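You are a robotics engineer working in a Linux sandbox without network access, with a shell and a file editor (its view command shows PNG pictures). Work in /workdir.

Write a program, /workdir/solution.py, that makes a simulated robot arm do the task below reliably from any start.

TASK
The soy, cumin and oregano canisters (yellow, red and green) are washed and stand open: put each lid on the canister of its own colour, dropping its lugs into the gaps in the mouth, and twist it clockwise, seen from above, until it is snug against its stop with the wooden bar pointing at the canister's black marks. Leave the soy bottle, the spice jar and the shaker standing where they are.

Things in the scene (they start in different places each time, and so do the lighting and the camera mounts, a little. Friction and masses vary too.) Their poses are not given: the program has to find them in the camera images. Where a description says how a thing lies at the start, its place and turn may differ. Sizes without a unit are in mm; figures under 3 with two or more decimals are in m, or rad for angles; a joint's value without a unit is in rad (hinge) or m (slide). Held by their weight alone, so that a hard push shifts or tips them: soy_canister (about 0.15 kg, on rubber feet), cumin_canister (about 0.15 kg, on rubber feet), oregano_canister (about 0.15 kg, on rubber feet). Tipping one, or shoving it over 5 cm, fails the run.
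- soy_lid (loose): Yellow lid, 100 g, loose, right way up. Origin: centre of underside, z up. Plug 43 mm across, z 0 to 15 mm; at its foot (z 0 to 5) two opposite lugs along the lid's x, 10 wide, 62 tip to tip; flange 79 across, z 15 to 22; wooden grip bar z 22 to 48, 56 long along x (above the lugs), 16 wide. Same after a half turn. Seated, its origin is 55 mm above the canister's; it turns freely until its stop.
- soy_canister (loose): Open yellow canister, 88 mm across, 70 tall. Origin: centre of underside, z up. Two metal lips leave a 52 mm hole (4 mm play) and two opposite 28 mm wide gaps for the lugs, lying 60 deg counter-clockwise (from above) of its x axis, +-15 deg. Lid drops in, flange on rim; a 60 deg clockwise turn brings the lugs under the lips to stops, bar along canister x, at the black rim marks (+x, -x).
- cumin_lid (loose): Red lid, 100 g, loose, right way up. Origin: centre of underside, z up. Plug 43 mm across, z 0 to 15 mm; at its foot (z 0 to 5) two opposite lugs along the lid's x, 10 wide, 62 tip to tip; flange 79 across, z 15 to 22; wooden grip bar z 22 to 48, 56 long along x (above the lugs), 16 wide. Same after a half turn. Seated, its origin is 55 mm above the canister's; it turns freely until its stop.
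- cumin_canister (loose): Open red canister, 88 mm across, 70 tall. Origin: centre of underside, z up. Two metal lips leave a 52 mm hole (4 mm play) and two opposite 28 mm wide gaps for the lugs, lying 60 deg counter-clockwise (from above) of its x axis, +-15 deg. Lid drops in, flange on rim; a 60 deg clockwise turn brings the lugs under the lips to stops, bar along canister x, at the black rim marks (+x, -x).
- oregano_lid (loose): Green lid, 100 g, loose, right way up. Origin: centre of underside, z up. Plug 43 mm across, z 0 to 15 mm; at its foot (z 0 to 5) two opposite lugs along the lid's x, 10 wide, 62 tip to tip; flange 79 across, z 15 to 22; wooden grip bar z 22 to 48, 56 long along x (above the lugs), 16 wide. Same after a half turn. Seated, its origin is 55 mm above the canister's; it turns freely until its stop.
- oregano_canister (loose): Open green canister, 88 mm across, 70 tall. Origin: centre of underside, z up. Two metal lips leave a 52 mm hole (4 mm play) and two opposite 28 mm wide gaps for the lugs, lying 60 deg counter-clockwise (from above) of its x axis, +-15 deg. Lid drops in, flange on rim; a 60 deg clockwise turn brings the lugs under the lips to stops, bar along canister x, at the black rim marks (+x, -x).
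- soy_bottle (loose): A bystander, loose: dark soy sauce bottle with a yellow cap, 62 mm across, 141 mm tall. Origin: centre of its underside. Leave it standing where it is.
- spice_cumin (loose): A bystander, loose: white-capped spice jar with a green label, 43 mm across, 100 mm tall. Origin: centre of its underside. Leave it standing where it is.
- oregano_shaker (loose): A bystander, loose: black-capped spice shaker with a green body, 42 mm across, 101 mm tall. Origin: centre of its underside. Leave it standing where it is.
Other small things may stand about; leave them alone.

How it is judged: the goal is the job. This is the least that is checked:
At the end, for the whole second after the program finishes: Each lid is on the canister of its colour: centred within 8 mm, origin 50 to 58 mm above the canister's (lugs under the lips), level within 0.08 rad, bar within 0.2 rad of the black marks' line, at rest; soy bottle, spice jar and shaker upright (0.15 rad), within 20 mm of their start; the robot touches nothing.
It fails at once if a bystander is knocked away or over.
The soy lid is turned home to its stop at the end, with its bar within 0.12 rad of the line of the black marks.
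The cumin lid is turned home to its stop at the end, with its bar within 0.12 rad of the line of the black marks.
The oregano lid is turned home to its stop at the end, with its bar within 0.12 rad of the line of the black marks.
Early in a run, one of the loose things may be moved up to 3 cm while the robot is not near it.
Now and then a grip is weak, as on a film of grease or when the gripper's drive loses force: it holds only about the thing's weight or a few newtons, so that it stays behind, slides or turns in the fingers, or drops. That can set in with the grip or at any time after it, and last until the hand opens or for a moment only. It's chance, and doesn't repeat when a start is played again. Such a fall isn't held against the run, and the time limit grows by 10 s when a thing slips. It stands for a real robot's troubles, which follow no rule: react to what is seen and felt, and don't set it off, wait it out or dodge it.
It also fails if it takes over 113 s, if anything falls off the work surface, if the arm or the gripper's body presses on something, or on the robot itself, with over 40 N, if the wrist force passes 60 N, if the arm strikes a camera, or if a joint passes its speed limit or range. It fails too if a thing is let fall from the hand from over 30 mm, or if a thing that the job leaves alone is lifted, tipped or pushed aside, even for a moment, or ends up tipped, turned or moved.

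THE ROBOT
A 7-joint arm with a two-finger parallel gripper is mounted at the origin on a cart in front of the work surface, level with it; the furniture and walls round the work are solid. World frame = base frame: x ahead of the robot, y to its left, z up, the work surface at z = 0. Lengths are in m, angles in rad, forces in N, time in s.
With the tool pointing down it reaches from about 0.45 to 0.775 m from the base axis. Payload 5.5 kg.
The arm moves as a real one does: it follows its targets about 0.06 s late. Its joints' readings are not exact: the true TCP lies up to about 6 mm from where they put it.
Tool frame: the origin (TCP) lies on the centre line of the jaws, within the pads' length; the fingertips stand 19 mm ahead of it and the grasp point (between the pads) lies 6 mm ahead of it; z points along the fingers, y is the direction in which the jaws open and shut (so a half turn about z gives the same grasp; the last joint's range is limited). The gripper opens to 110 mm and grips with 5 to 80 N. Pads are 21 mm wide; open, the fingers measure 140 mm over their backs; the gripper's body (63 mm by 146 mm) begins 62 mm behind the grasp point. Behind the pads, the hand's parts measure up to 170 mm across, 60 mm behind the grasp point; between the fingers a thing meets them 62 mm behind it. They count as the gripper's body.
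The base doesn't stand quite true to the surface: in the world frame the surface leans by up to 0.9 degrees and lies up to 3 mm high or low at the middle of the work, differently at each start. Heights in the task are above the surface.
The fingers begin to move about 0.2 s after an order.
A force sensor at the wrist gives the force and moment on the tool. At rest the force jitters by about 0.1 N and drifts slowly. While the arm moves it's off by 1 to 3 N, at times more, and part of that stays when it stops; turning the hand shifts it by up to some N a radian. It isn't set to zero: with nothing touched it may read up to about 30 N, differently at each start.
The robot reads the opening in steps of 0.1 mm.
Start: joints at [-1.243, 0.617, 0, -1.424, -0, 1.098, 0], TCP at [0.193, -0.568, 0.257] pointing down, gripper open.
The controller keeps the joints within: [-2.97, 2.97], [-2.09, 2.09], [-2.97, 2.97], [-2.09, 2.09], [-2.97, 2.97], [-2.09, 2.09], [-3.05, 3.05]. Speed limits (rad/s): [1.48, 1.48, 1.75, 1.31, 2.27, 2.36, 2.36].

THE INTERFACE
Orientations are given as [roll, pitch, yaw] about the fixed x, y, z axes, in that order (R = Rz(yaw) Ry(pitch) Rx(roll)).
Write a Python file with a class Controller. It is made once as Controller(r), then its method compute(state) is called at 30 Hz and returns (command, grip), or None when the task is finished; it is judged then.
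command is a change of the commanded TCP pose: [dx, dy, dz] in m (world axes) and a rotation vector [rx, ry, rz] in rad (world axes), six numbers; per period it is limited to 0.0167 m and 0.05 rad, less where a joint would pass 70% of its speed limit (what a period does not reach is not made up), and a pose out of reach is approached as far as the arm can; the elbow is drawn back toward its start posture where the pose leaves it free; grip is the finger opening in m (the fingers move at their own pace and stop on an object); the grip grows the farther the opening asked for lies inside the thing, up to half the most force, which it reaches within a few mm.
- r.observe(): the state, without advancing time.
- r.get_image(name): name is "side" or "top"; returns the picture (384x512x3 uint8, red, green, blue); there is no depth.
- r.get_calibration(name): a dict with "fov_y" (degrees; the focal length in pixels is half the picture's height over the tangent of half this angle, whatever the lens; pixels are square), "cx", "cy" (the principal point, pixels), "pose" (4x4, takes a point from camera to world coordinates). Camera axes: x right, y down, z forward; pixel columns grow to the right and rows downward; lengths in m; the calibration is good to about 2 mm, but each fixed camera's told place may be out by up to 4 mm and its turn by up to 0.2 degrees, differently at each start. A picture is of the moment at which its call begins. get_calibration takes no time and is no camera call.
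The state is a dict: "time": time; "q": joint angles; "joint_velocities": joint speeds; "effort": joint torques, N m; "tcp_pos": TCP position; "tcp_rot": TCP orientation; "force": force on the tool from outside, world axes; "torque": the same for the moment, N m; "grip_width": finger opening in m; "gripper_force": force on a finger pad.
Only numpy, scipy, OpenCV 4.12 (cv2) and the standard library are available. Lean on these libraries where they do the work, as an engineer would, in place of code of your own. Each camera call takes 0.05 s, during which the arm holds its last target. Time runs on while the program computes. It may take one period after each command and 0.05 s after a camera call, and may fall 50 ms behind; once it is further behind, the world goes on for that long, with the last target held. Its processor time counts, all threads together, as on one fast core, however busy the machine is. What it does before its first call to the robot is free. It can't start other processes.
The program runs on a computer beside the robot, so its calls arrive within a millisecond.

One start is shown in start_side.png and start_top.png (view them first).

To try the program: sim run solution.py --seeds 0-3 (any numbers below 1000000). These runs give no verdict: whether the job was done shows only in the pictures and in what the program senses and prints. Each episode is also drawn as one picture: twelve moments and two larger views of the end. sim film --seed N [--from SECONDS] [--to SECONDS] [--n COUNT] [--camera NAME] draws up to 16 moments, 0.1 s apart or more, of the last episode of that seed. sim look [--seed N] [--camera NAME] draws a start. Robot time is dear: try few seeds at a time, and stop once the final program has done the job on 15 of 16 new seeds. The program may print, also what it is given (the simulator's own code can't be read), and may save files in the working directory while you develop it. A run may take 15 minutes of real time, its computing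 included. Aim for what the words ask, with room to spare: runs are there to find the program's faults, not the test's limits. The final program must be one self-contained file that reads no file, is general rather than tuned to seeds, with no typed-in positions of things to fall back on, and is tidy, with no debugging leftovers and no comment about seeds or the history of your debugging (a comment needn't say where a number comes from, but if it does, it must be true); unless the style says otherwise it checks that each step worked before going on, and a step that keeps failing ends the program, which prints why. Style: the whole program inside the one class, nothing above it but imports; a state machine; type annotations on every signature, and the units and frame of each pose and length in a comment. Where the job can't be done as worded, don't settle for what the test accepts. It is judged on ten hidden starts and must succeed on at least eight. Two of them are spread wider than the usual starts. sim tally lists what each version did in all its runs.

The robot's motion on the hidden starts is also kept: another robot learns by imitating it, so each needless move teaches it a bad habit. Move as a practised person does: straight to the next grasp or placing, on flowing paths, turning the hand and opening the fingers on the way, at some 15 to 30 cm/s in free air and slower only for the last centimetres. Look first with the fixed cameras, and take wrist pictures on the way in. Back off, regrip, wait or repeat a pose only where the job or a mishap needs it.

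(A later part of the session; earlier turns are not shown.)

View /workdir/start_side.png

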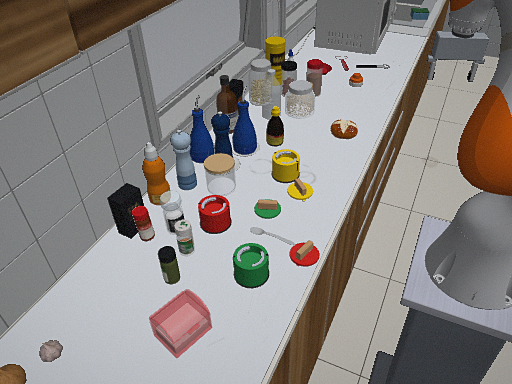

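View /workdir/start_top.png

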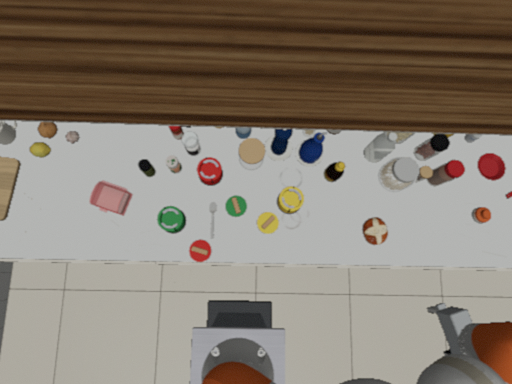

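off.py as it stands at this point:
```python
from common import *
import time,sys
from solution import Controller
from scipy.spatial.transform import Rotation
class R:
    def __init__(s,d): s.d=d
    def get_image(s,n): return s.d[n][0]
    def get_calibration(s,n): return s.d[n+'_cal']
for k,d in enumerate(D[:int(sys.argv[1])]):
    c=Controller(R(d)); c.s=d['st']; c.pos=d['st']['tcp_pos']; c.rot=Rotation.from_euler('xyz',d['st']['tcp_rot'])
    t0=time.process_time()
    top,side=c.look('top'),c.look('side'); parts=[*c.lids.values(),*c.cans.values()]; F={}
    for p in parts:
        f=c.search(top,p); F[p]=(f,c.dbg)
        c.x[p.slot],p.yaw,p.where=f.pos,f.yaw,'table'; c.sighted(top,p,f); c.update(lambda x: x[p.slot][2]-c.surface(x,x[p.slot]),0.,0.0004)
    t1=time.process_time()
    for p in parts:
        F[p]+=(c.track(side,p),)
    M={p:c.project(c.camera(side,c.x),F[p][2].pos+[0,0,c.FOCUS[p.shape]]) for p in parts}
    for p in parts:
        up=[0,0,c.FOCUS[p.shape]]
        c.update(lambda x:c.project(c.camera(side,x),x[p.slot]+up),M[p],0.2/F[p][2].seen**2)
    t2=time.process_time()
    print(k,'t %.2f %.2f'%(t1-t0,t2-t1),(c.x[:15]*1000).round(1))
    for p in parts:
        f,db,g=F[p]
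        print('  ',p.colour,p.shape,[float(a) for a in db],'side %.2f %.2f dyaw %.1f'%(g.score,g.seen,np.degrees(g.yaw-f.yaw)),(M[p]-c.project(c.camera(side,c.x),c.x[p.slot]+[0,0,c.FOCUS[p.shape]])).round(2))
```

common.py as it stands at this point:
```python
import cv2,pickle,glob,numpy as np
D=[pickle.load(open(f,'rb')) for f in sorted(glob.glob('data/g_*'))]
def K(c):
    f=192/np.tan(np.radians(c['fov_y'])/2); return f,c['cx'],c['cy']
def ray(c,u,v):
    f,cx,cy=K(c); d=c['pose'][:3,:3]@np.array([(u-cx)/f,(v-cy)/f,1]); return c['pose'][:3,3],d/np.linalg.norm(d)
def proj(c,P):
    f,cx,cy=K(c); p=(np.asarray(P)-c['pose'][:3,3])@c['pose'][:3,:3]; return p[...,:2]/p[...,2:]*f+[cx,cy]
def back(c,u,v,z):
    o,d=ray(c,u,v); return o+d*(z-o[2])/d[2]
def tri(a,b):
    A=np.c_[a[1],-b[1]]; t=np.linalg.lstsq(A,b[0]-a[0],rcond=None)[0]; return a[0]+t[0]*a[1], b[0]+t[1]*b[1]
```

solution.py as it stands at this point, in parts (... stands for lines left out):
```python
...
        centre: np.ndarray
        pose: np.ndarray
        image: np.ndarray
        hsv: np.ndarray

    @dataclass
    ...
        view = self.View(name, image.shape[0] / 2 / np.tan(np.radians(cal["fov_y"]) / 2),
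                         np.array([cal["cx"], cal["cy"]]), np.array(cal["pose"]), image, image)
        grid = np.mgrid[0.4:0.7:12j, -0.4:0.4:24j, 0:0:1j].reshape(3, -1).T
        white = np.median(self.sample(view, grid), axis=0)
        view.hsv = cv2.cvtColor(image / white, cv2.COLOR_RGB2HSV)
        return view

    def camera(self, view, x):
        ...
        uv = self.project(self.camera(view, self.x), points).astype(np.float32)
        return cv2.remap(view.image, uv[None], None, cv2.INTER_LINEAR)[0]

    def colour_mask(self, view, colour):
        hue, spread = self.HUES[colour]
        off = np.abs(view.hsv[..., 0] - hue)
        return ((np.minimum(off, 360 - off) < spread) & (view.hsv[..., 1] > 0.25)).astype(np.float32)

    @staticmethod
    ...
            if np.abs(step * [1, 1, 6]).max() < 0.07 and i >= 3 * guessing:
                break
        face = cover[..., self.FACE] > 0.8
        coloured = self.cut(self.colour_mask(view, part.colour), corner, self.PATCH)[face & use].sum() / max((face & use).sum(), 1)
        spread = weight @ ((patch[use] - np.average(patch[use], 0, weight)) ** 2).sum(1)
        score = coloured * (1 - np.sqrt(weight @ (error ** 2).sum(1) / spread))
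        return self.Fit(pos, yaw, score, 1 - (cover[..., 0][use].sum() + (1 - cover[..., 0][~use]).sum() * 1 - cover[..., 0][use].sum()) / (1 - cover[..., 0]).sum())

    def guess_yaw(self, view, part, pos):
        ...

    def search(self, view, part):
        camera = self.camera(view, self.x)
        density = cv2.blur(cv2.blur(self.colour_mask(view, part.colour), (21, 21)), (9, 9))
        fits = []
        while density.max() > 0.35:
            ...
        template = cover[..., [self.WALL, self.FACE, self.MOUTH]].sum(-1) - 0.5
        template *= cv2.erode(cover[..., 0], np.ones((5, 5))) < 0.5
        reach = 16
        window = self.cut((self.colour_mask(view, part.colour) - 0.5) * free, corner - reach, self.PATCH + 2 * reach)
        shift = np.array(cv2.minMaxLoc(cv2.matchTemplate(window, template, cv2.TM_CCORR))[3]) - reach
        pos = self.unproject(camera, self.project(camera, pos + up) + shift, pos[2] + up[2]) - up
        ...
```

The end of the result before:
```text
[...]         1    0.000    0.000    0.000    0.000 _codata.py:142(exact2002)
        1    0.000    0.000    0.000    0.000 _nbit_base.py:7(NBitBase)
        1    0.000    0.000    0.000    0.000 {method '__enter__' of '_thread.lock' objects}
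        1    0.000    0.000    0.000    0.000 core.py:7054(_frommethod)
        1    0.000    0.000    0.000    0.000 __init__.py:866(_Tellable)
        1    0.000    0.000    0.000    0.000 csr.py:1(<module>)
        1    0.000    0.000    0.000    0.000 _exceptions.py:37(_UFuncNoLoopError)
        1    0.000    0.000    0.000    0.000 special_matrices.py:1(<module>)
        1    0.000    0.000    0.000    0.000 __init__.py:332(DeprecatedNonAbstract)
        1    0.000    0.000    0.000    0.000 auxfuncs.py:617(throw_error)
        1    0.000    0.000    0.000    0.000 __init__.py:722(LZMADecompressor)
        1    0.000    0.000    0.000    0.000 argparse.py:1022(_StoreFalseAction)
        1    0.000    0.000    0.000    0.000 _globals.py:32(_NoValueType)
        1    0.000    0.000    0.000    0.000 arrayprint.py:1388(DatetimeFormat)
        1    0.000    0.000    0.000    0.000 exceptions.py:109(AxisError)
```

```bash
cd /workdir; python3 - <<'E'
s=open('solution.py').read()
s=s.replace("""    def colour_mask(self, view, colour):
        hue, spread = self.HUES[colour]
        off = np.abs(view.hsv[..., 0] - hue)
        return ((np.minimum(off, 360 - off) < spread) & (view.hsv[..., 1] > 0.25)).astype(np.float32)""","""    def colour_mask(self, view, image, colour):
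        hue, spread = self.HUES[colour]
        hsv = cv2.cvtColor(image / view.white, cv2.COLOR_RGB2HSV)
        off = np.abs(hsv[..., 0] - hue)
        return np.float32((np.minimum(off, 360 - off) < spread) & (hsv[..., 1] > 0.15))""")
s=s.replace("hsv: np.ndarray","white: np.ndarray").replace("""        white = np.median(self.sample(view, grid), axis=0)
        view.hsv = cv2.cvtColor(image / white, cv2.COLOR_RGB2HSV)
""","""        view.white = np.median(self.sample(view, grid), axis=0)
""")
s=s.replace("self.cut(self.colour_mask(view, part.colour), corner, self.PATCH)[","self.colour_mask(view, patch, part.colour)[")
s=s.replace("cv2.blur(self.colour_mask(view, part.colour)","cv2.blur(self.colour_mask(view, view.image, part.colour)")
s=s.replace("window = self.cut((self.colour_mask(view, part.colour) - 0.5) * free, corner - reach, self.PATCH + 2 * reach)","image, unhidden = (self.cut(a, corner - reach, self.PATCH + 2 * reach) for a in (view.image, free))\n        window = (self.colour_mask(view, image, part.colour) - 0.5) * unhidden")
s=s.replace("1 - (cover[..., 0][use].sum() + (1 - cover[..., 0][~use]).sum() * 1 - cover[..., 0][use].sum()) / (1 - cover[..., 0]).sum()","np.average(free, weights=1 - cover[..., self.TABLE])")
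open('solution.py','w').write(s)
E
OMP_NUM_THREADS=1 python3 off.py 11 | tail -8
cat > logtail.py <<'E'


_Base = Controller
class _R:
    def __init__(s, r, o): s.r, s.o = r, o
    def __getattr__(s, k): return getattr(s.r, k)
    def get_image(s, n):
        im = s.r.get_image(n)
        s.o.pics.append(dict(name=n, im=im, cal=s.r.get_calibration(n), s=s.o.s, x=s.o.x.copy(), state=getattr(s.o.state,'__name__','')))
        return im
class Controller(_Base):
    def __init__(s, r):
        s.log, s.pics = [], []
        super().__init__(_R(r, s))
    def dump(s):
        import pickle, time
        pickle.dump((s.log, s.pics), open(f'data/run_{time.time_ns()}.pkl', 'wb'))
    def compute(s, st):
        try:
            out = super().compute(st)
        except BaseException:
            s.dump(); raise
        s.log.append(dict(st, state=getattr(s.state, '__name__', ''), sent=s.sent.copy(), grip=s.grip))
        if out is None: s.dump()
        return out
E
cat > dev.sh <<'E'
cat solution.py logtail.py > dev.py; sim run dev.py --seeds $1
E
time bash dev.sh 0
```

```text
10 t 0.61 0.16 [-0.1 -0.2  1.  -0.5 -0.4 -0.8  0.1  0.2 -0.3  0.1 -0.   0.7 -0.3 -5.6
  1.2]
   yellow lid [0.86, 0.35] side 0.86 1.00 dyaw 1.4 [ 0.   -0.22]
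   red lid [0.86, 0.47, 0.38, 0.37, 0.26] side 0.86 1.00 dyaw 0.3 [-0.02 -0.05]
   green lid [0.88, 0.44] side 0.83 1.00 dyaw -1.0 [0.02 0.1 ]
   yellow open [0.85, 0.37] side 0.86 1.00 dyaw 0.2 [-0.03  0.14]
   red open [0.87, 0.49, 0.38, 0.35, 0.12] side 0.87 1.00 dyaw -0.1 [ 0.01 -0.02]
   green open [0.88, 0.27] side 0.88 1.00 dyaw -0.1 [-0.    0.06]
seed 0: ran (24.4 s, 0.37 s of it while the program computed)
  peaks (forces smoothed over 0.04 s; joint_speed as a share of its limit): {'wrist_N': 43.45, 'joint_speed': 0.66}
  printed:
    yellow lid Controller.Fit(pos=array([4.16647106e-01, 1.47836450e-01, 2.42861287e-17]), yaw=np.float64(0.15795783778288117), score=np.float64(0.8589700761781136), seen=np.float32(1.0)) 0.15856284934163198
    red lid Controller.Fit(pos=array([ 4.12096766e-01, -1.14314682e-01, -3.17699614e-04]), yaw=np.float64(-0.6631349447734585), score=np.float64(0.8607666257113609), seen=np.float32(1.0)) -0.6518600890755379
    green lid Controller.Fit(pos=array([ 5.30645634e-01, -9.56425396e-02, -4.91341306e-04]), yaw=np.float64(0.5621158064754636), score=np.float64(0.8503726957798543), seen=np.float32(1.0)) 0.5783617262251258
    yellow open Controller.Fit(pos=array([ 0.61241332, -0.1934399 , -0.00079869]), yaw=np.float64(-0.47838298012618635), score=np.float64(0.8488356358562212), seen=np.float32(0.99947226)) -0.48614808825923955
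    red open Controller.Fit(pos=array([0.54712798, 0.32277986, 0.00091231]), yaw=np.float64(-0.5016779052196535), score=np.float64(0.8977774482688207), seen=np.float32(1.0)) -0.4891856020452884
    green open Controller.Fit(pos=array([ 0.63252389, -0.02203955, -0.00130296]), yaw=np.float64(-0.08420802120696048), score=np.float64(0.9010827584878994), seen=np.float32(1.0)) -0.07031803616448759
    [ 1.100e-03  0.000e+00  2.300e-03 -1.000e-03 -1.200e-03 -4.000e-04
     -1.100e-03 -0.000e+00 -1.100e-03 -2.000e-04  7.000e-04  8.000e-04
     -5.000e-04 -8.800e-03  3.900e-03  4.192e-01  1.448e-01  1.100e-03
      6.146e-01 -1.989e-01 -2.100e-03  4.122e-01 -1.164e-01  2.000e-04
      5.475e-01  3.224e-01  8.000e-04  5.308e-01 -9.730e-02 -6.000e-04
      6.330e-01 -2.250e-02 -1.400e-03]
    lid Controller.Fit(pos=array([ 4.12088799e-01, -1.16023972e-01,  2.49528207e-04]), yaw=np.float64(-0.6677756666413182), score=np.float64(0.8662793688742375), seen=np.float32(1.0)) [ 4.12191763e-01 -1.16441896e-01  2.49528207e-04] -0.6518600890755379
    lid Controller.Fit(pos=array([0.54784705, 0.31867843, 0.11993627]), yaw=np.float64(4.293754889809193), score=np.float64(0.791172900668769), seen=np.float32(0.2560732)) [0.5465599  0.31983262 0.11993627] 3.697797165242792
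    open Controller.Fit(pos=array([0.54724085, 0.32230215, 0.00079588]), yaw=np.float64(-0.497722876243425), score=np.float64(0.8954486375217385), seen=np.float32(0.8767218)) [0.54735836 0.3224295  0.00079588] -0.4891856020452884
    corr [-0.0001  0.0001 -0.      0.    ] [-0.0004 -0.      0.05  ]
    contact 0.057735561915362506 [0.97162623 1.3166581  5.7519508  0.04119951 0.03642581 0.01204825] [ 5.47956786e-05 -5.59036737e-05 -1.63473398e-03]
    lid Controller.Fit(pos=array([0.41897356, 0.14493765, 0.00106619]), yaw=np.float64(0.1608036505364265), score=np.float64(0.8639839305160896), seen=np.float32(0.99989504)) [0.41908255 0.14477266 0.00106619] 0.15856284934163198
    lid Controller.Fit(pos=array([ 0.61119257, -0.20336753,  0.11683528]), yaw=np.float64(3.7071742878131726), score=np.float64(0.8747113578843058), seen=np.float32(0.5111188)) [ 0.61312879 -0.19690576  0.11683528] 3.70209551650149
    open Controller.Fit(pos=array([ 0.6225552 , -0.18256466, -0.00211705]), yaw=np.float64(-0.4800721884134407), score=np.float64(0.8483632574819755), seen=np.float32(0.9947959)) [ 0.61348188 -0.19646163 -0.00211705] -0.48614808825923955
    corr [ 0.0043  0.0053 -0.0039  0.    ] [0.0021 0.0001 0.0485]
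    contact 0.07286055176848197 [-1.79014797e+00  2.28761177e-02  2.14911057e+01 -2.83593553e-01
      8.55261654e-01 -3.61060941e-03] [ 1.38656504e-04  1.61985092e-05 -1.87456108e-03]
    lid Controller.Fit(pos=array([ 0.52867805, -0.09575821, -0.00125877]), yaw=np.float64(0.5626380812858152), score=np.float64(0.8591824164671178), seen=np.float32(1.0)) [ 0.52885761 -0.09549342 -0.00125877] 0.5783617262251258
    lid Controller.Fit(pos=array([ 0.63023486, -0.02630525,  0.11728587]), yaw=np.float64(4.097927213126721), score=np.float64(0.7808661710143094), seen=np.float32(0.46120524)) [ 0.62855439 -0.02200528  0.11728587] 4.1163586165029
    open Controller.Fit(pos=array([ 0.62902556, -0.02125215, -0.0016201 ]), yaw=np.float64(-0.08164315438724441), score=np.float64(0.8841909979671699), seen=np.float32(0.99149346)) [ 0.62955994 -0.02012184 -0.0016201 ] -0.07031803616448759
    corr [-0.001   0.001  -0.0001  0.    ] [ 0.0007 -0.      0.0496]
    contact 0.055963211586228565 [-1.00333696e+01 -8.93912812e-01  4.85731707e+01  1.06623914e-01
      2.24532948e+00 -2.57403899e-03] [-4.57305856e-05  4.13424299e-07 -1.86710016e-03]
seed 0 drawn, picture: /workdir/pics/film_17_0.png
1 run

real	1m17.384s
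user	0m0.051s
sys	0m0.008s
```

View /workdir/pics/film_17_0.png

```bash
cd /workdir; python3 -c "import matplotlib" ; cat > plot.py <<'E'
import pickle,glob,sys,numpy as np,cv2
from scipy.spatial.transform import Rotation
np.set_printoptions(linewidth=220,suppress=True,precision=3)
def load(k=-1): return pickle.load(open(sorted(glob.glob('data/run_*'))[k],'rb'))
def table(log,t0,t1,step=1):
    for l in log[::step]:
        if t0<=l['time']<=t1: print('%.2f %-8s'%(l['time'],l['state']),(l['tcp_pos']*1000).round(1),'e',((l['sent'][:3]-l['tcp_pos'])*1000).round(1),'yaw %.3f %.3f'%(l['sent'][3],(l['sent'][3]-l['tcp_rot'][2]+np.pi)%(2*np.pi)-np.pi),'F',l['force'].round(1),'T',l['torque'],'w %.1f %.1f'%(l['grip_width']*1000,l['gripper_force']))
def pics(P,out='a.png'):
    from common import proj
    T=[]
    for p in P:
        u,v=proj(p['cal'],p['s']['tcp_pos']-[0,0,0.05]).astype(int)
        t=cv2.resize(cv2.getRectSubPix(p['im'],(100,120),(float(u),float(v)))[:,:,::-1],None,fx=4,fy=4,interpolation=cv2.INTER_CUBIC)
        cv2.putText(t,'%.1f %s'%(p['s']['time'],p['state']),(5,20),0,0.7,(255,0,255),2); T.append(t)
    while len(T)%4: T.append(T[0]*0)
    cv2.imwrite(out,np.vstack([np.hstack(T[i:i+4]) for i in range(0,len(T),4)]))
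if __name__=='__main__':
    log,P=load(int(sys.argv[1])); pics(P[2:])
    if len(sys.argv)>2: table(log,*map(float,sys.argv[2:4]),int(sys.argv[4]))
E
python3 plot.py -1 0 7.3 3;python3 plot.py -1 7.3 10.2 1
```

View /workdir/a.png

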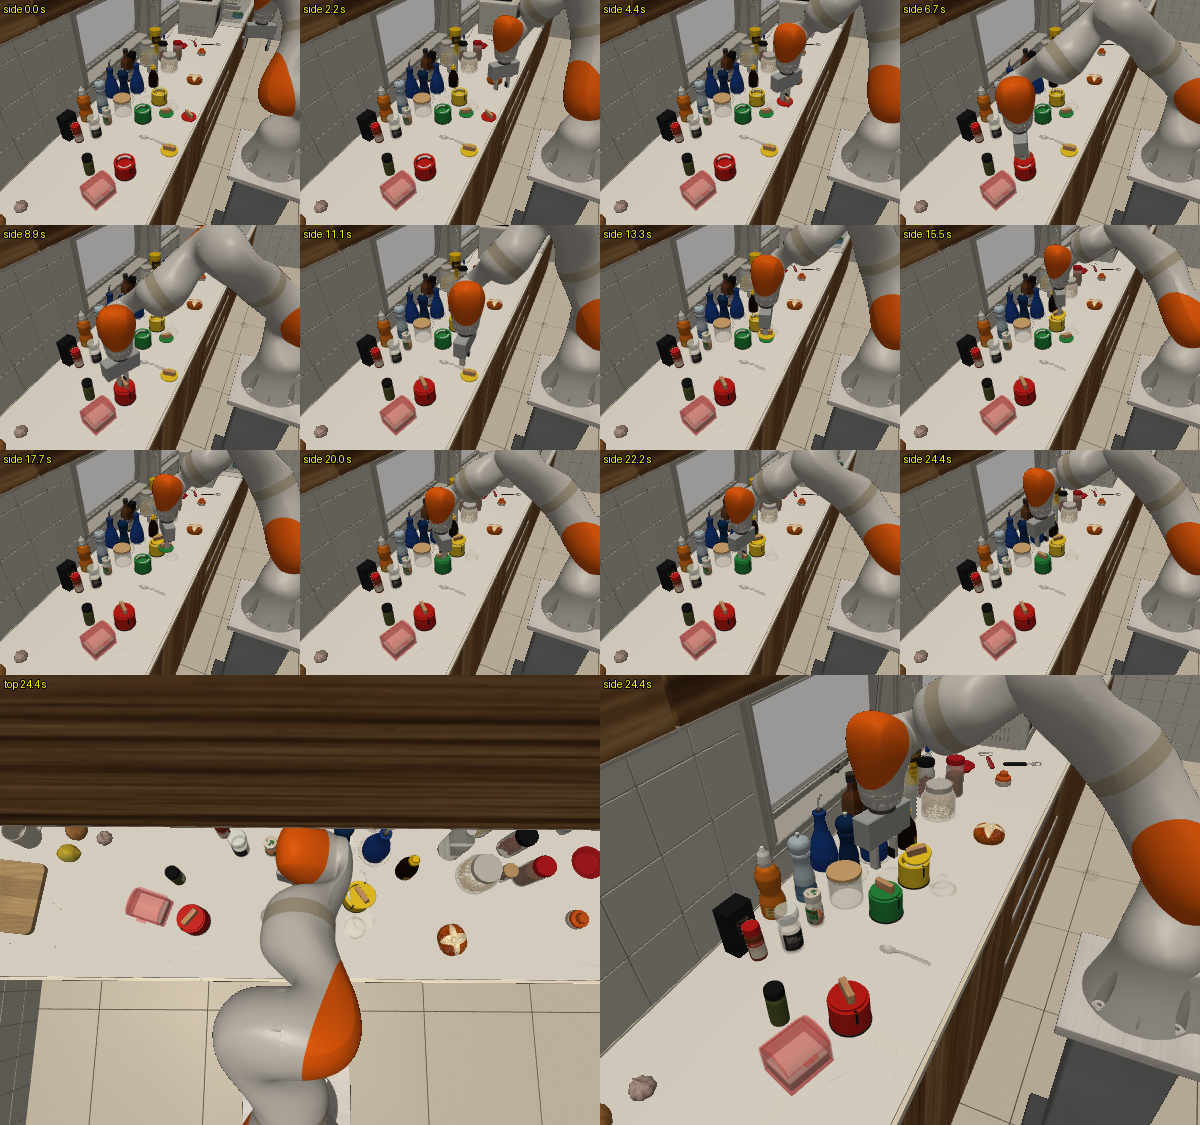

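```text
0.00 approach [ 193.2 -568.1  256.5] e [ 0.  0. -0.] yaw 1.899 0.000 F [  4.3   8.2 -13.7] T [ 0.285 -0.282 -0.082] w 110.5 0.0
0.52 approach [ 193.2 -567.9  256.5] e [ 0.8  1.6 -0.4] yaw 1.901 0.002 F [  4.    7.8 -13.8] T [ 0.26  -0.265 -0.072] w 110.5 0.0
0.62 approach [ 194.3 -565.6  255.8] e [ 3.5  7.2 -1.7] yaw 1.911 0.009 F [  3.1   6.6 -13.8] T [ 0.165 -0.247 -0.076] w 110.5 0.0
0.72 approach [ 198.6 -556.7  253.6] e [ 7.3 15.  -3.6] yaw 1.933 0.020 F [  1.9   5.  -13.3] T [ 0.143 -0.238 -0.092] w 84.5 0.0
0.82 approach [ 207.1 -539.3  249.3] e [10.  20.5 -5. ] yaw 1.963 0.027 F [  1.    6.6 -12.4] T [ 0.184 -0.232 -0.069] w 55.3 0.0
0.92 approach [ 218.4 -516.1  243.7] e [10.6 21.8 -5.3] yaw 1.995 0.029 F [  3.4   7.  -15.8] T [ 0.263 -0.28  -0.073] w 50.7 0.0
1.02 approach [ 230.4 -491.5  237.6] e [10.5 21.8 -5.4] yaw 2.027 0.029 F [  6.    8.7 -14. ] T [ 0.304 -0.283 -0.07 ] w 50.1 0.0
1.12 approach [ 242.3 -466.9  231.6] e [10.5 21.8 -5.4] yaw 2.060 0.029 F [  2.9   9.3 -13.6] T [ 0.299 -0.281 -0.069] w 50.1 0.0
1.22 approach [ 254.3 -442.3  225.5] e [10.5 21.8 -5.4] yaw 2.092 0.029 F [  5.7   8.9 -15.1] T [ 0.299 -0.297 -0.062] w 49.9 0.0
1.32 approach [ 266.2 -417.7  219.5] e [10.5 21.8 -5.4] yaw 2.124 0.029 F [  1.8   8.3 -14.6] T [ 0.323 -0.28  -0.066] w 49.9 0.0
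1.42 approach [ 278.1 -393.1  213.4] e [10.7 21.6 -5.4] yaw 2.156 0.029 F [  3.    8.3 -15.6] T [ 0.311 -0.274 -0.076] w 49.9 0.0
1.52 approach [ 290.4 -368.7  207.3] e [11.7 21.  -5.4] yaw 2.189 0.029 F [  4.6  10.2 -14.2] T [ 0.334 -0.248 -0.045] w 49.9 0.0
1.62 approach [ 303.8 -345.1  201.2] e [13.2 20.1 -5.5] yaw 2.221 0.029 F [  2.8  10.2 -12.6] T [ 0.341 -0.238 -0.059] w 49.9 0.0
1.72 approach [ 318.9 -322.5  195. ] e [14.1 19.5 -5.5] yaw 2.254 0.029 F [  4.3  10.7 -13.9] T [ 0.357 -0.248 -0.062] w 49.9 0.0
1.82 approach [ 334.8 -300.5  188.9] e [13.9 19.6 -5.4] yaw 2.286 0.028 F [  3.3   8.9 -15. ] T [ 0.315 -0.276 -0.068] w 49.9 0.0
1.92 approach [ 350.5 -278.4  182.8] e [12.9 20.3 -5.3] yaw 2.318 0.028 F [  5.6   8.  -13. ] T [ 0.333 -0.287 -0.061] w 49.9 0.0
2.02 approach [ 365.1 -255.4  176.9] e [11.3 21.2 -5.2] yaw 2.349 0.028 F [  4.4   7.6 -13.5] T [ 0.33  -0.281 -0.062] w 49.9 0.0
2.12 approach [ 377.8 -231.3  171. ] e [ 9.4 22.2 -5.1] yaw 2.380 0.027 F [  3.2   7.5 -12.2] T [ 0.327 -0.268 -0.054] w 49.9 0.0
2.22 approach [ 388.3 -206.2  165.2] e [ 7.7 22.9 -5.2] yaw 2.411 0.027 F [  2.3   6.7 -13.1] T [ 0.332 -0.269 -0.06 ] w 49.9 0.0
2.32 approach [ 396.9 -180.4  159.4] e [ 6.1 22.9 -5.4] yaw 2.441 0.027 F [  3.2  10.4 -11. ] T [ 0.347 -0.275 -0.052] w 49.9 0.0
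2.42 descend  [ 403.8 -154.8  153.1] e [ 4.4 19.4 -7.4] yaw 2.467 0.023 F [  4.6   9.9 -12.8] T [ 0.41  -0.268 -0.058] w 49.9 0.0
2.57 descend  [ 408.7 -133.6  144.1] e [  2.4  11.8 -11.5] yaw 2.483 0.014 F [  3.8   7.7 -10.8] T [ 0.354 -0.259 -0.035] w 49.9 0.0
2.67 descend  [ 411.4 -121.2  130.7] e [  0.7   4.2 -16. ] yaw 2.489 0.005 F [  4.1  10.7 -12.8] T [ 0.504 -0.265 -0.051] w 49.9 0.0
2.77 descend  [ 412.3 -116.8  112.4] e [ -0.1   0.4 -17.8] yaw 2.490 0.000 F [  5.2  11.2 -14.9] T [ 0.4   -0.234 -0.063] w 49.9 0.0
2.87 descend  [ 412.2 -116.4   92.5] e [ -0.1  -0.  -16.1] yaw 2.490 -0.000 F [  3.7   7.3 -14. ] T [ 0.356 -0.232 -0.043] w 49.9 0.0
2.97 descend  [ 412.1 -116.4   74.8] e [  0.1  -0.  -11.8] yaw 2.490 -0.000 F [  4.1   8.8 -14.2] T [ 0.356 -0.243 -0.057] w 49.9 0.0
3.07 descend  [ 412.1 -116.4   62. ] e [ 0.1 -0.  -6.9] yaw 2.490 -0.000 F [  3.6   8.9 -15. ] T [ 0.364 -0.247 -0.061] w 49.9 0.0
3.17 close    [ 412.1 -116.4   54.6] e [ 0.1 -0.  -3.1] yaw 2.490 -0.000 F [  3.2   8.  -15.4] T [ 0.328 -0.245 -0.038] w 49.9 0.0
3.27 close    [ 412.1 -116.4   51.3] e [ 0.1 -0.  -1. ] yaw 2.490 -0.000 F [  3.7   8.1 -13.7] T [ 0.347 -0.217 -0.05 ] w 49.9 0.0
3.37 close    [ 412.1 -116.4   50.3] e [ 0.1 -0.  -0.1] yaw 2.490 -0.000 F [  3.3   7.8 -13.8] T [ 0.354 -0.24  -0.048] w 49.9 0.0
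3.47 close    [ 412.2 -116.4   50.1] e [ 0. -0.  0.] yaw 2.490 0.000 F [  3.2   8.3 -13.9] T [ 0.352 -0.226 -0.044] w 24.1 0.0
3.57 carry    [ 412.1 -116.4   50.2] e [ 0.  -0.   0.8] yaw 2.490 -0.000 F [  3.2   7.9 -14.9] T [ 0.335 -0.22  -0.025] w 15.8 40.0
3.67 carry    [ 412.1 -116.4   51.5] e [ 0.1 -0.1  5.6] yaw 2.490 -0.000 F [  3.2   8.2 -16.6] T [ 0.35  -0.231 -0.032] w 15.8 38.1
3.77 carry    [ 412.  -116.3   58.6] e [ 0.2 -0.1 14.1] yaw 2.490 0.000 F [  3.6   7.7 -17. ] T [ 0.325 -0.223 -0.023] w 15.8 34.2
3.87 carry    [ 412.  -116.3   75.4] e [ 0.2 -0.1 21.7] yaw 2.490 -0.000 F [  4.5   8.7 -17.5] T [ 0.35  -0.222 -0.04 ] w 15.8 34.1
3.97 carry    [ 412.1 -116.4  100.2] e [ 0.2  0.1 24.5] yaw 2.490 0.000 F [  2.9   8.1 -16.1] T [ 0.334 -0.241 -0.037] w 15.8 34.1
4.07 carry    [ 412.3 -116.1  127.6] e [ 0.9  2.5 22.2] yaw 2.498 0.007 F [  3.3   6.3 -11.7] T [ 0.295 -0.204 -0.063] w 15.8 34.1
4.17 carry    [ 413.8 -112.6  151.9] e [ 3.3  9.2 15. ] yaw 2.526 0.025 F [  2.5   3.7 -12.3] T [ 0.196 -0.172 -0.052] w 15.8 34.1
4.27 carry    [ 418.1 -101.6  168.1] e [ 6.1 17.5  6.4] yaw 2.579 0.048 F [  3.1   4.  -11.1] T [ 0.158 -0.159 -0.051] w 15.8 34.1
4.37 carry    [425.3 -81.5 174.7] e [ 7.1 22.6  1.1] yaw 2.649 0.062 F [  1.5   7.2 -14.1] T [ 0.25  -0.203 -0.04 ] w 15.8 34.1
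4.47 carry    [433.5 -56.  175.8] e [ 6.7 23.9 -0.1] yaw 2.723 0.065 F [  3.4   9.9 -16.3] T [ 0.335 -0.223 -0.029] w 15.8 34.1
4.57 carry    [441.  -29.  175.8] e [ 6.4 24.  -0. ] yaw 2.797 0.066 F [  4.5   8.7 -15.9] T [ 0.375 -0.211 -0.024] w 15.8 34.1
4.67 carry    [448.4  -2.  175.8] e [ 6.8 23.9  0. ] yaw 2.871 0.065 F [  3.3   5.8 -15.7] T [ 0.382 -0.177 -0.015] w 15.8 34.1
4.77 carry    [456.1  24.9 175.8] e [ 7.1 23.8  0. ] yaw 2.945 0.065 F [  1.    5.3 -13.9] T [ 0.381 -0.163 -0.011] w 15.8 34.1
4.87 carry    [464.2  51.7 175.8] e [ 7.2 23.6  0. ] yaw 3.019 0.065 F [  4.    6.9 -14.3] T [ 0.369 -0.174 -0.01 ] w 15.8 34.1
4.97 carry    [472.4  78.3 175.8] e [ 7.2 23.5  0. ] yaw 3.092 0.065 F [  3.8   7.6 -13.7] T [ 0.37 -0.14  0.  ] w 15.8 34.1
5.07 carry    [480.6 104.8 175.8] e [ 7.2 23.4  0. ] yaw 3.165 0.064 F [  3.5   6.2 -17.3] T [ 0.387 -0.139 -0.005] w 15.8 34.1
5.17 carry    [488.7 131.3 175.8] e [ 7.2 23.6  0. ] yaw 3.238 0.065 F [  1.5   4.4 -17.4] T [ 0.365 -0.126 -0.005] w 15.8 34.1
5.27 carry    [496.9 157.9 175.8] e [ 7.3 23.7  0. ] yaw 3.312 0.065 F [  4.1   4.9 -14.9] T [ 0.374 -0.123  0.033] w 15.8 34.1
5.37 carry    [505.2 184.6 175.8] e [ 7.3 23.7  0. ] yaw 3.386 0.065 F [  1.9   7.3 -14.4] T [ 0.363 -0.104  0.022] w 15.8 34.1
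5.47 carry    [513.4 211.4 175.8] e [ 7.3 23.7  0. ] yaw 3.460 0.065 F [  1.4   6.7 -14.6] T [ 0.367 -0.1    0.013] w 15.8 34.1
5.57 carry    [521.7 238.1 175.8] e [ 7.3 23.7  0. ] yaw 3.534 0.065 F [  1.6   5.8 -13.1] T [ 0.352 -0.096  0.03 ] w 15.8 34.1
5.67 carry    [530.  264.8 175.8] e [ 6.9 22.7 -0.2] yaw 3.605 0.062 F [  4.5   7.8 -13. ] T [ 0.378 -0.101  0.049] w 15.8 34.1
5.77 carry    [537.7 290.1 175.4] e [ 5.5 17.7 -1.3] yaw 3.660 0.049 F [  4.7   7.1 -13.7] T [ 0.461 -0.098  0.034] w 15.8 34.1
5.87 carry    [543.5 309.3 173.7] e [ 3.   9.3 -3.1] yaw 3.691 0.026 F [  3.9   7.9 -13.9] T [ 0.509 -0.114  0.044] w 15.8 34.1
5.97 insert   [546.6 319.4 169.9] e [ 0.9  2.4 -4.7] yaw 3.699 0.007 F [  4.7   8.9 -12.8] T [ 0.492 -0.123  0.036] w 15.8 34.1
6.17 insert   [547.6 321.8 164.5] e [-0.   0.1 -5.9] yaw 3.700 0.000 F [  2.4   6.9 -13.1] T [ 0.382 -0.071  0.036] w 15.8 34.1
6.27 insert   [547.6 322.  157.7] e [-0.  -0.  -7.9] yaw 3.700 -0.000 F [  1.5   6.3 -14.1] T [ 0.365 -0.058  0.037] w 15.8 34.1
6.37 insert   [547.5 322.  148.6] e [-0.1 -0.  -9.4] yaw 3.700 -0.000 F [  2.2   6.4 -14.4] T [ 0.349 -0.058  0.032] w 15.8 34.1
6.47 insert   [547.5 322.  138.1] e [-0.   0.  -8.1] yaw 3.700 -0.000 F [  1.8   6.4 -15.2] T [ 0.331 -0.058  0.035] w 15.8 34.1
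6.57 insert   [547.4 322.  129.2] e [ 0.1  0.1 -4.9] yaw 3.700 -0.000 F [  1.6   6.  -15.9] T [ 0.351 -0.059  0.042] w 15.8 34.1
6.67 insert   [547.3 322.  123.7] e [ 0.1  0.1 -2.9] yaw 3.700 -0.000 F [  3.6   6.9 -15.2] T [ 0.362 -0.064  0.046] w 15.8 34.1
6.77 insert   [547.4 322.  120.4] e [ 0.1  0.  -2.6] yaw 3.700 -0.000 F [  2.6   6.8 -15. ] T [ 0.346 -0.05   0.041] w 15.8 34.1
6.87 insert   [547.4 322.  117.5] e [ 0.   0.  -2.6] yaw 3.700 -0.000 F [  2.7   7.3 -13.9] T [ 0.382 -0.042  0.046] w 15.8 34.1
6.97 insert   [547.4 322.  114.5] e [ 0.1 -0.  -2.6] yaw 3.700 -0.000 F [  2.2   7.5 -14.3] T [0.496 0.027 0.047] w 15.8 34.1
7.07 insert   [547.4 322.1 111.5] e [ 0.1 -0.1 -2.6] yaw 3.700 -0.000 F [  2.    7.5 -14.1] T [0.484 0.032 0.043] w 15.8 34.1
7.17 twist    [547.4 322.1 108.5] e [ 0.1 -0.1  0.3] yaw 3.699 -0.000 F [  2.8   7.4 -10. ] T [ 0.389 -0.022  0.047] w 15.8 34.1
7.27 twist    [547.3 322.  108.4] e [ 0.1 -0.   0.2] yaw 3.693 -0.006 F [  2.3   7.9 -14.3] T [0.457 0.008 0.04 ] w 15.8 34.1
7.30 twist    [547.4 322.1 108.6] e [ 0.  -0.1 -0.2] yaw 3.687 -0.011 F [  2.7   7.5 -14.5] T [ 0.457 -0.014  0.046] w 15.8 34.1
7.33 twist    [547.4 322.1 108.6] e [ 0.  -0.  -0.4] yaw 3.677 -0.018 F [  2.8   7.3 -14.6] T [ 0.461 -0.013  0.05 ] w 15.8 34.1
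7.37 twist    [547.4 322.1 108.5] e [ 0.  -0.  -0.5] yaw 3.664 -0.026 F [  2.8   7.6 -14.4] T [ 0.467 -0.026  0.073] w 15.8 34.1
7.40 twist    [547.4 322.  108.3] e [ 0.  -0.  -0.5] yaw 3.647 -0.035 F [  2.5   7.6 -13.9] T [ 0.447 -0.028  0.065] w 15.8 34.1
7.43 twist    [547.4 322.  108.1] e [ 0.  -0.  -0.5] yaw 3.627 -0.045 F [  2.4   7.8 -14.7] T [ 0.412 -0.044  0.059] w 15.8 34.1
7.47 twist    [547.4 322.  107.9] e [ 0.  -0.  -0.4] yaw 3.603 -0.054 F [  2.3   7.8 -14.8] T [ 0.399 -0.073  0.05 ] w 15.8 34.1
7.50 twist    [547.4 322.  107.7] e [ 0.   0.  -0.4] yaw 3.577 -0.062 F [  2.6   7.4 -14.4] T [ 0.364 -0.092  0.052] w 15.8 34.1
7.53 twist    [547.4 322.  107.5] e [ 0.   0.  -0.2] yaw 3.549 -0.069 F [  2.6   7.4 -11.8] T [0.385 0.068 0.089] w 15.8 34.1
7.57 twist    [547.5 322.  107.5] e [-0.   0.  -0.2] yaw 3.519 -0.074 F [  2.7   7.4 -11.5] T [0.414 0.055 0.072] w 15.8 34.1
7.60 twist    [547.5 322.  107.4] e [-0.  -0.  -0.1] yaw 3.490 -0.077 F [  2.5   7.3 -11.5] T [0.419 0.026 0.091] w 15.8 34.1
7.63 twist    [547.5 322.  107.4] e [-0. -0. -0.] yaw 3.460 -0.079 F [  2.    7.1 -11.4] T [0.416 0.036 0.07 ] w 15.8 34.1
7.67 twist    [547.5 322.  107.4] e [-0. -0.  0.] yaw 3.430 -0.079 F [  1.3   7.3 -12.4] T [0.433 0.085 0.073] w 15.8 34.1
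7.70 twist    [547.4 322.  107.4] e [ 0.  -0.   0.1] yaw 3.400 -0.080 F [  1.6   7.9 -13.1] T [0.466 0.149 0.075] w 15.8 34.1
7.73 twist    [547.4 322.  107.4] e [ 0.  -0.   0.1] yaw 3.370 -0.080 F [  1.1   8.5 -12.9] T [0.475 0.176 0.069] w 15.8 34.1
7.77 twist    [547.4 322.  107.5] e [ 0.1 -0.   0.2] yaw 3.340 -0.080 F [  1.1   8.1 -13.4] T [0.452 0.139 0.039] w 15.8 34.1
7.80 twist    [547.3 322.  107.5] e [ 0.1 -0.   0.2] yaw 3.310 -0.080 F [  2.1   8.4 -13.9] T [0.424 0.121 0.038] w 15.8 34.1
7.83 twist    [547.4 322.  107.6] e [ 0.1 -0.   0.2] yaw 3.280 -0.080 F [  2.4   8.2 -14.5] T [0.407 0.015 0.024] w 15.8 34.1
7.87 twist    [547.4 322.  107.6] e [ 0.1 -0.   0.2] yaw 3.250 -0.080 F [  2.6   7.7 -13.9] T [0.396 0.015 0.034] w 15.8 34.1
7.90 twist    [547.4 322.  107.7] e [ 0.1 -0.   0.2] yaw 3.220 -0.080 F [  2.3   8.7 -13.9] T [0.397 0.012 0.038] w 15.8 34.1
7.93 twist    [547.4 322.  107.7] e [ 0.1 -0.   0.2] yaw 3.190 -0.080 F [  2.2   9.3 -13.9] T [ 0.41  -0.058  0.032] w 15.8 34.1
7.97 twist    [547.4 322.  107.8] e [ 0.1 -0.   0.2] yaw 3.160 -0.080 F [  2.5   7.7 -14.3] T [ 0.36  -0.088  0.018] w 15.8 34.1
8.00 twist    [547.4 322.  107.9] e [0.1 0.  0.2] yaw 3.130 -0.080 F [  2.    7.2 -14.6] T [ 0.36  -0.128  0.019] w 15.8 34.1
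8.03 twist    [547.4 322.  107.9] e [0.  0.  0.2] yaw 3.100 -0.080 F [  2.8   7.1 -15.1] T [ 0.366 -0.137  0.014] w 15.8 34.1
8.07 twist    [547.4 322.  108. ] e [0.  0.  0.2] yaw 3.070 -0.080 F [  2.4   8.7 -14.7] T [ 0.374 -0.145  0.017] w 15.8 34.1
8.10 twist    [547.4 322.  108.1] e [0.  0.  0.2] yaw 3.040 -0.080 F [  2.9   7.8 -14.1] T [ 0.399 -0.105 -0.002] w 15.8 34.1
8.13 twist    [547.4 322.  108.1] e [0.1 0.  0.2] yaw 3.010 -0.080 F [  1.8   7.4 -14.7] T [ 0.39  -0.03  -0.011] w 15.8 34.1
8.17 twist    [547.4 322.  108.2] e [0.1 0.  0.2] yaw 2.980 -0.080 F [  1.2   7.9 -14.4] T [ 0.403 -0.027  0.008] w 15.8 34.1
8.20 twist    [547.4 322.  108.2] e [ 0.1 -0.   0.2] yaw 2.950 -0.079 F [  1.5   8.6 -14.3] T [ 0.453 -0.045 -0.002] w 15.8 34.1
8.23 twist    [547.4 322.  108.3] e [ 0.1 -0.   0.2] yaw 2.922 -0.078 F [  2.3   8.3 -13.8] T [ 0.45  -0.055  0.003] w 15.8 34.1
8.27 twist    [547.4 322.  108.4] e [ 0.1 -0.   0.2] yaw 2.894 -0.076 F [  3.    8.2 -14.9] T [ 0.448 -0.075 -0.   ] w 15.8 34.1
8.30 twist    [547.4 322.  108.4] e [ 0.1 -0.   0.2] yaw 2.869 -0.072 F [  3.2   7.7 -14.5] T [ 0.458 -0.068 -0.006] w 15.8 34.1
8.33 twist    [547.4 322.  108.5] e [ 0.1 -0.   0.2] yaw 2.845 -0.067 F [  2.8   6.7 -13.8] T [ 0.451 -0.085 -0.003] w 15.8 34.1
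8.37 twist    [547.4 322.  108.6] e [ 0.1 -0.   0.2] yaw 2.824 -0.062 F [  2.1   7.  -14.8] T [ 0.445 -0.085 -0.001] w 15.8 34.1
8.40 twist    [547.4 322.  108.6] e [ 0.1 -0.   0.1] yaw 2.806 -0.056 F [  2.5   8.  -13.8] T [ 0.476 -0.078 -0.01 ] w 15.8 34.1
8.43 twist    [547.4 322.  108.7] e [ 0.1 -0.   0.1] yaw 2.790 -0.049 F [  1.8   7.7 -14.5] T [ 0.442 -0.074 -0.015] w 15.8 34.1
8.47 twist    [547.4 322.  108.7] e [ 0.1 -0.   0.1] yaw 2.776 -0.043 F [  2.    8.1 -14.7] T [ 0.45  -0.091 -0.003] w 15.8 34.1
8.50 twist    [547.4 322.  108.7] e [ 0.1 -0.   0.1] yaw 2.763 -0.038 F [  2.8   8.6 -14.7] T [ 0.469 -0.097 -0.029] w 15.8 34.1
8.53 twist    [547.4 322.1 108.7] e [ 0.1 -0.   0.1] yaw 2.752 -0.034 F [  2.8   9.  -15.1] T [ 0.459 -0.106 -0.026] w 15.8 34.1
8.57 twist    [547.4 322.1 108.7] e [ 0.1 -0.   0.1] yaw 2.742 -0.030 F [  3.2   8.3 -15.3] T [ 0.446 -0.098 -0.028] w 15.8 34.1
8.60 twist    [547.4 322.  108.7] e [ 0.1 -0.   0.1] yaw 2.731 -0.028 F [  3.    7.9 -15.1] T [ 0.437 -0.116 -0.017] w 15.8 34.1
8.63 twist    [547.4 322.  108.7] e [ 0.1 -0.   0.1] yaw 2.721 -0.027 F [  3.    7.3 -15.4] T [ 0.438 -0.109 -0.032] w 15.8 34.1
8.67 twist    [547.4 322.  108.8] e [ 0.1 -0.   0. ] yaw 2.711 -0.027 F [  2.8   7.7 -15.2] T [ 0.429 -0.114 -0.016] w 15.8 34.1
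8.70 twist    [547.4 322.  108.8] e [ 0.1 -0.   0. ] yaw 2.701 -0.027 F [  2.8   7.7 -14.4] T [ 0.409 -0.14  -0.043] w 15.8 34.1
8.73 twist    [547.4 322.  108.8] e [ 0.1 -0.   0. ] yaw 2.691 -0.027 F [  3.7   8.4 -14.2] T [ 0.397 -0.156 -0.02 ] w 15.8 34.1
8.77 twist    [547.4 322.  108.8] e [ 0.1 -0.   0. ] yaw 2.681 -0.027 F [  4.1   8.2 -15. ] T [ 0.388 -0.165 -0.028] w 15.8 34.1
8.80 twist    [547.4 322.  108.8] e [ 0. -0.  0.] yaw 2.671 -0.027 F [  3.6   8.3 -14.9] T [ 0.387 -0.192 -0.033] w 15.8 34.1
8.83 twist    [547.4 322.  108.8] e [ 0. -0.  0.] yaw 2.661 -0.027 F [  3.1   8.3 -15.3] T [ 0.343 -0.198 -0.038] w 15.8 34.1
8.87 twist    [547.4 322.  108.8] e [0. 0. 0.] yaw 2.651 -0.027 F [  2.9   8.2 -15.2] T [ 0.355 -0.202 -0.043] w 15.8 34.1
8.90 twist    [547.4 322.  108.8] e [0. 0. 0.] yaw 2.641 -0.027 F [  3.3   7.7 -14.9] T [ 0.346 -0.202 -0.025] w 15.8 34.1
8.93 twist    [547.4 322.  108.8] e [0. 0. 0.] yaw 2.631 -0.027 F [  2.3   8.1 -14.3] T [ 0.341 -0.209 -0.024] w 15.8 34.1
8.97 twist    [547.4 322.  108.8] e [0. 0. 0.] yaw 2.621 -0.027 F [  2.7   7.2 -14. ] T [ 0.346 -0.197 -0.038] w 15.8 34.1
9.00 twist    [547.4 322.  108.8] e [0. 0. 0.] yaw 2.611 -0.027 F [  3.1   7.5 -14.1] T [ 0.342 -0.205 -0.039] w 15.8 34.1
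9.03 twist    [547.4 322.  108.8] e [0. 0. 0.] yaw 2.601 -0.027 F [  3.1   7.4 -13.6] T [ 0.338 -0.201 -0.042] w 15.8 34.1
9.07 twist    [547.4 322.  108.8] e [0. 0. 0.] yaw 2.591 -0.027 F [  2.6   7.5 -14.6] T [ 0.33  -0.191  0.004] w 15.8 34.1
9.10 twist    [547.4 322.  108.8] e [0. 0. 0.] yaw 2.581 -0.027 F [  2.7   7.8 -14.7] T [ 0.326 -0.19  -0.013] w 15.8 34.1
9.13 twist    [547.4 322.  108.8] e [0. 0. 0.] yaw 2.571 -0.027 F [  3.4   7.7 -14.3] T [ 0.342 -0.201 -0.012] w 15.8 34.1
9.17 twist    [547.4 322.  108.8] e [0. 0. 0.] yaw 2.561 -0.027 F [  3.5   8.  -14.8] T [ 0.347 -0.2   -0.022] w 15.8 34.1
9.20 twist    [547.4 322.  108.8] e [0. 0. 0.] yaw 2.551 -0.027 F [  3.5   7.5 -14.8] T [ 0.323 -0.192 -0.018] w 15.8 34.1
9.23 twist    [547.4 322.  108.8] e [0. 0. 0.] yaw 2.541 -0.027 F [  3.1   8.2 -14.9] T [ 0.328 -0.206 -0.027] w 15.8 34.1
9.27 twist    [547.4 322.  108.8] e [0. 0. 0.] yaw 2.531 -0.027 F [  3.8   8.  -14.5] T [ 0.324 -0.202 -0.009] w 15.8 34.1
9.30 twist    [547.4 322.  108.7] e [0. 0. 0.] yaw 2.521 -0.027 F [  3.3   7.8 -14.9] T [ 0.336 -0.207 -0.02 ] w 15.8 34.1
9.33 twist    [547.4 322.  108.8] e [0. 0. 0.] yaw 2.512 -0.026 F [  3.8   8.1 -15. ] T [ 0.338 -0.228 -0.03 ] w 15.8 34.1
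9.37 twist    [547.4 322.  108.8] e [0. 0. 0.] yaw 2.502 -0.026 F [  3.6   8.3 -14.8] T [ 0.356 -0.227 -0.014] w 15.8 34.1
9.40 twist    [547.4 322.  108.8] e [0. 0. 0.] yaw 2.492 -0.026 F [  2.8   8.1 -14.1] T [ 0.328 -0.211 -0.018] w 15.8 34.1
9.43 twist    [547.4 322.  108.8] e [0. 0. 0.] yaw 2.484 -0.024 F [  3.3   8.4 -14.3] T [ 0.336 -0.197 -0.032] w 15.8 34.1
9.47 twist    [547.4 322.  108.8] e [0. 0. 0.] yaw 2.476 -0.023 F [  3.5   7.6 -14.5] T [ 0.332 -0.221 -0.013] w 15.8 34.1
9.50 twist    [547.4 322.  108.8] e [0. 0. 0.] yaw 2.469 -0.020 F [  3.2   8.1 -14.7] T [ 0.322 -0.216 -0.037] w 15.8 34.1
9.53 twist    [547.4 322.  108.8] e [0. 0. 0.] yaw 2.464 -0.018 F [  3.8   8.1 -15.1] T [ 0.314 -0.234 -0.031] w 15.8 34.1
9.57 twist    [547.4 322.  108.8] e [0. 0. 0.] yaw 2.460 -0.015 F [  3.7   7.8 -14.7] T [ 0.328 -0.202 -0.026] w 15.8 34.1
9.60 twist    [547.4 322.  108.8] e [0. 0. 0.] yaw 2.456 -0.011 F [  4.    7.7 -13.9] T [ 0.313 -0.228 -0.025] w 15.8 34.1
9.63 twist    [547.4 322.  108.8] e [0. 0. 0.] yaw 2.454 -0.008 F [  4.    7.8 -14.5] T [ 0.311 -0.209 -0.015] w 15.8 34.1
9.67 release  [547.4 322.  108.8] e [0.  0.1 0. ] yaw 2.453 -0.006 F [  3.5   7.5 -14.3] T [ 0.272 -0.236 -0.038] w 15.8 34.1
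9.70 release  [547.4 322.  108.8] e [0. 0. 0.] yaw 2.453 -0.004 F [  3.5   7.9 -14.7] T [ 0.324 -0.24  -0.019] w 15.8 34.1
9.73 release  [547.4 322.  108.8] e [ 0. -0.  0.] yaw 2.452 -0.002 F [  3.5   7.9 -14.8] T [ 0.338 -0.219 -0.015] w 15.8 34.1
9.77 release  [547.4 322.  108.8] e [ 0. -0.  0.] yaw 2.452 -0.001 F [  3.4   8.1 -14.6] T [ 0.33  -0.248 -0.037] w 15.8 34.1
9.80 release  [547.4 322.  108.8] e [ 0. -0.  0.] yaw 2.452 -0.000 F [  3.5   8.  -14.7] T [ 0.333 -0.248 -0.009] w 15.8 34.1
9.83 release  [547.4 322.  108.8] e [0. 0. 0.] yaw 2.452 -0.000 F [  3.5   7.9 -14.6] T [ 0.336 -0.253 -0.024] w 15.8 34.1
9.87 release  [547.4 322.  108.8] e [0. 0. 0.] yaw 2.452 -0.000 F [  3.5   7.9 -14.8] T [ 0.351 -0.253 -0.028] w 15.8 34.1
9.90 release  [547.4 322.  108.8] e [0. 0. 0.] yaw 2.452 -0.000 F [  3.4   8.  -13.7] T [ 0.325 -0.23  -0.058] w 20.6 0.0
9.93 approach [547.4 322.  108.8] e [ 0.  -0.   0.1] yaw 2.452 -0.000 F [  3.4   8.  -13.7] T [ 0.318 -0.212 -0.048] w 30.1 0.0
9.97 approach [547.4 322.  108.8] e [-0.   0.   0.3] yaw 2.452 0.000 F [  3.3   7.8 -13.8] T [ 0.32  -0.221 -0.041] w 39.9 0.0
10.00 approach [547.4 322.  108.8] e [ 0.  -0.   0.8] yaw 2.452 -0.000 F [  3.5   8.  -13.9] T [ 0.312 -0.229 -0.064] w 45.0 0.0
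10.03 approach [547.4 322.  109. ] e [0.  0.  1.8] yaw 2.452 0.000 F [  3.6   8.3 -14.6] T [ 0.32  -0.225 -0.043] w 47.4 0.0
10.07 approach [547.4 322.  109.3] e [ 0.  -0.   3.4] yaw 2.453 0.000 F [  3.6   8.3 -14.9] T [ 0.325 -0.222 -0.047] w 48.8 0.0
10.10 approach [547.4 322.  110.1] e [-0.1 -0.2  5.4] yaw 2.453 0.001 F [  4.    8.2 -15. ] T [ 0.348 -0.251 -0.069] w 49.3 0.0
10.13 approach [547.3 321.9 111.5] e [-0.3 -0.6  7.5] yaw 2.456 0.003 F [  4.2   8.9 -16.7] T [ 0.361 -0.26  -0.042] w 49.6 0.0
10.17 approach [547.2 321.8 113.7] e [-0.9 -1.4  9.4] yaw 2.460 0.007 F [  3.4   9.8 -15.9] T [ 0.376 -0.265 -0.055] w 49.8 0.0
10.20 approach [547.  321.5 116.6] e [-1.8 -2.7 10.8] yaw 2.468 0.013 F [  3.6   9.9 -16.1] T [ 0.391 -0.257 -0.06 ] w 49.9 0.0
Traceback (most recent call last):
  File "<string>", line 1, in <module>
    import matplotlib
ModuleNotFoundError: No module named 'matplotlib'
```

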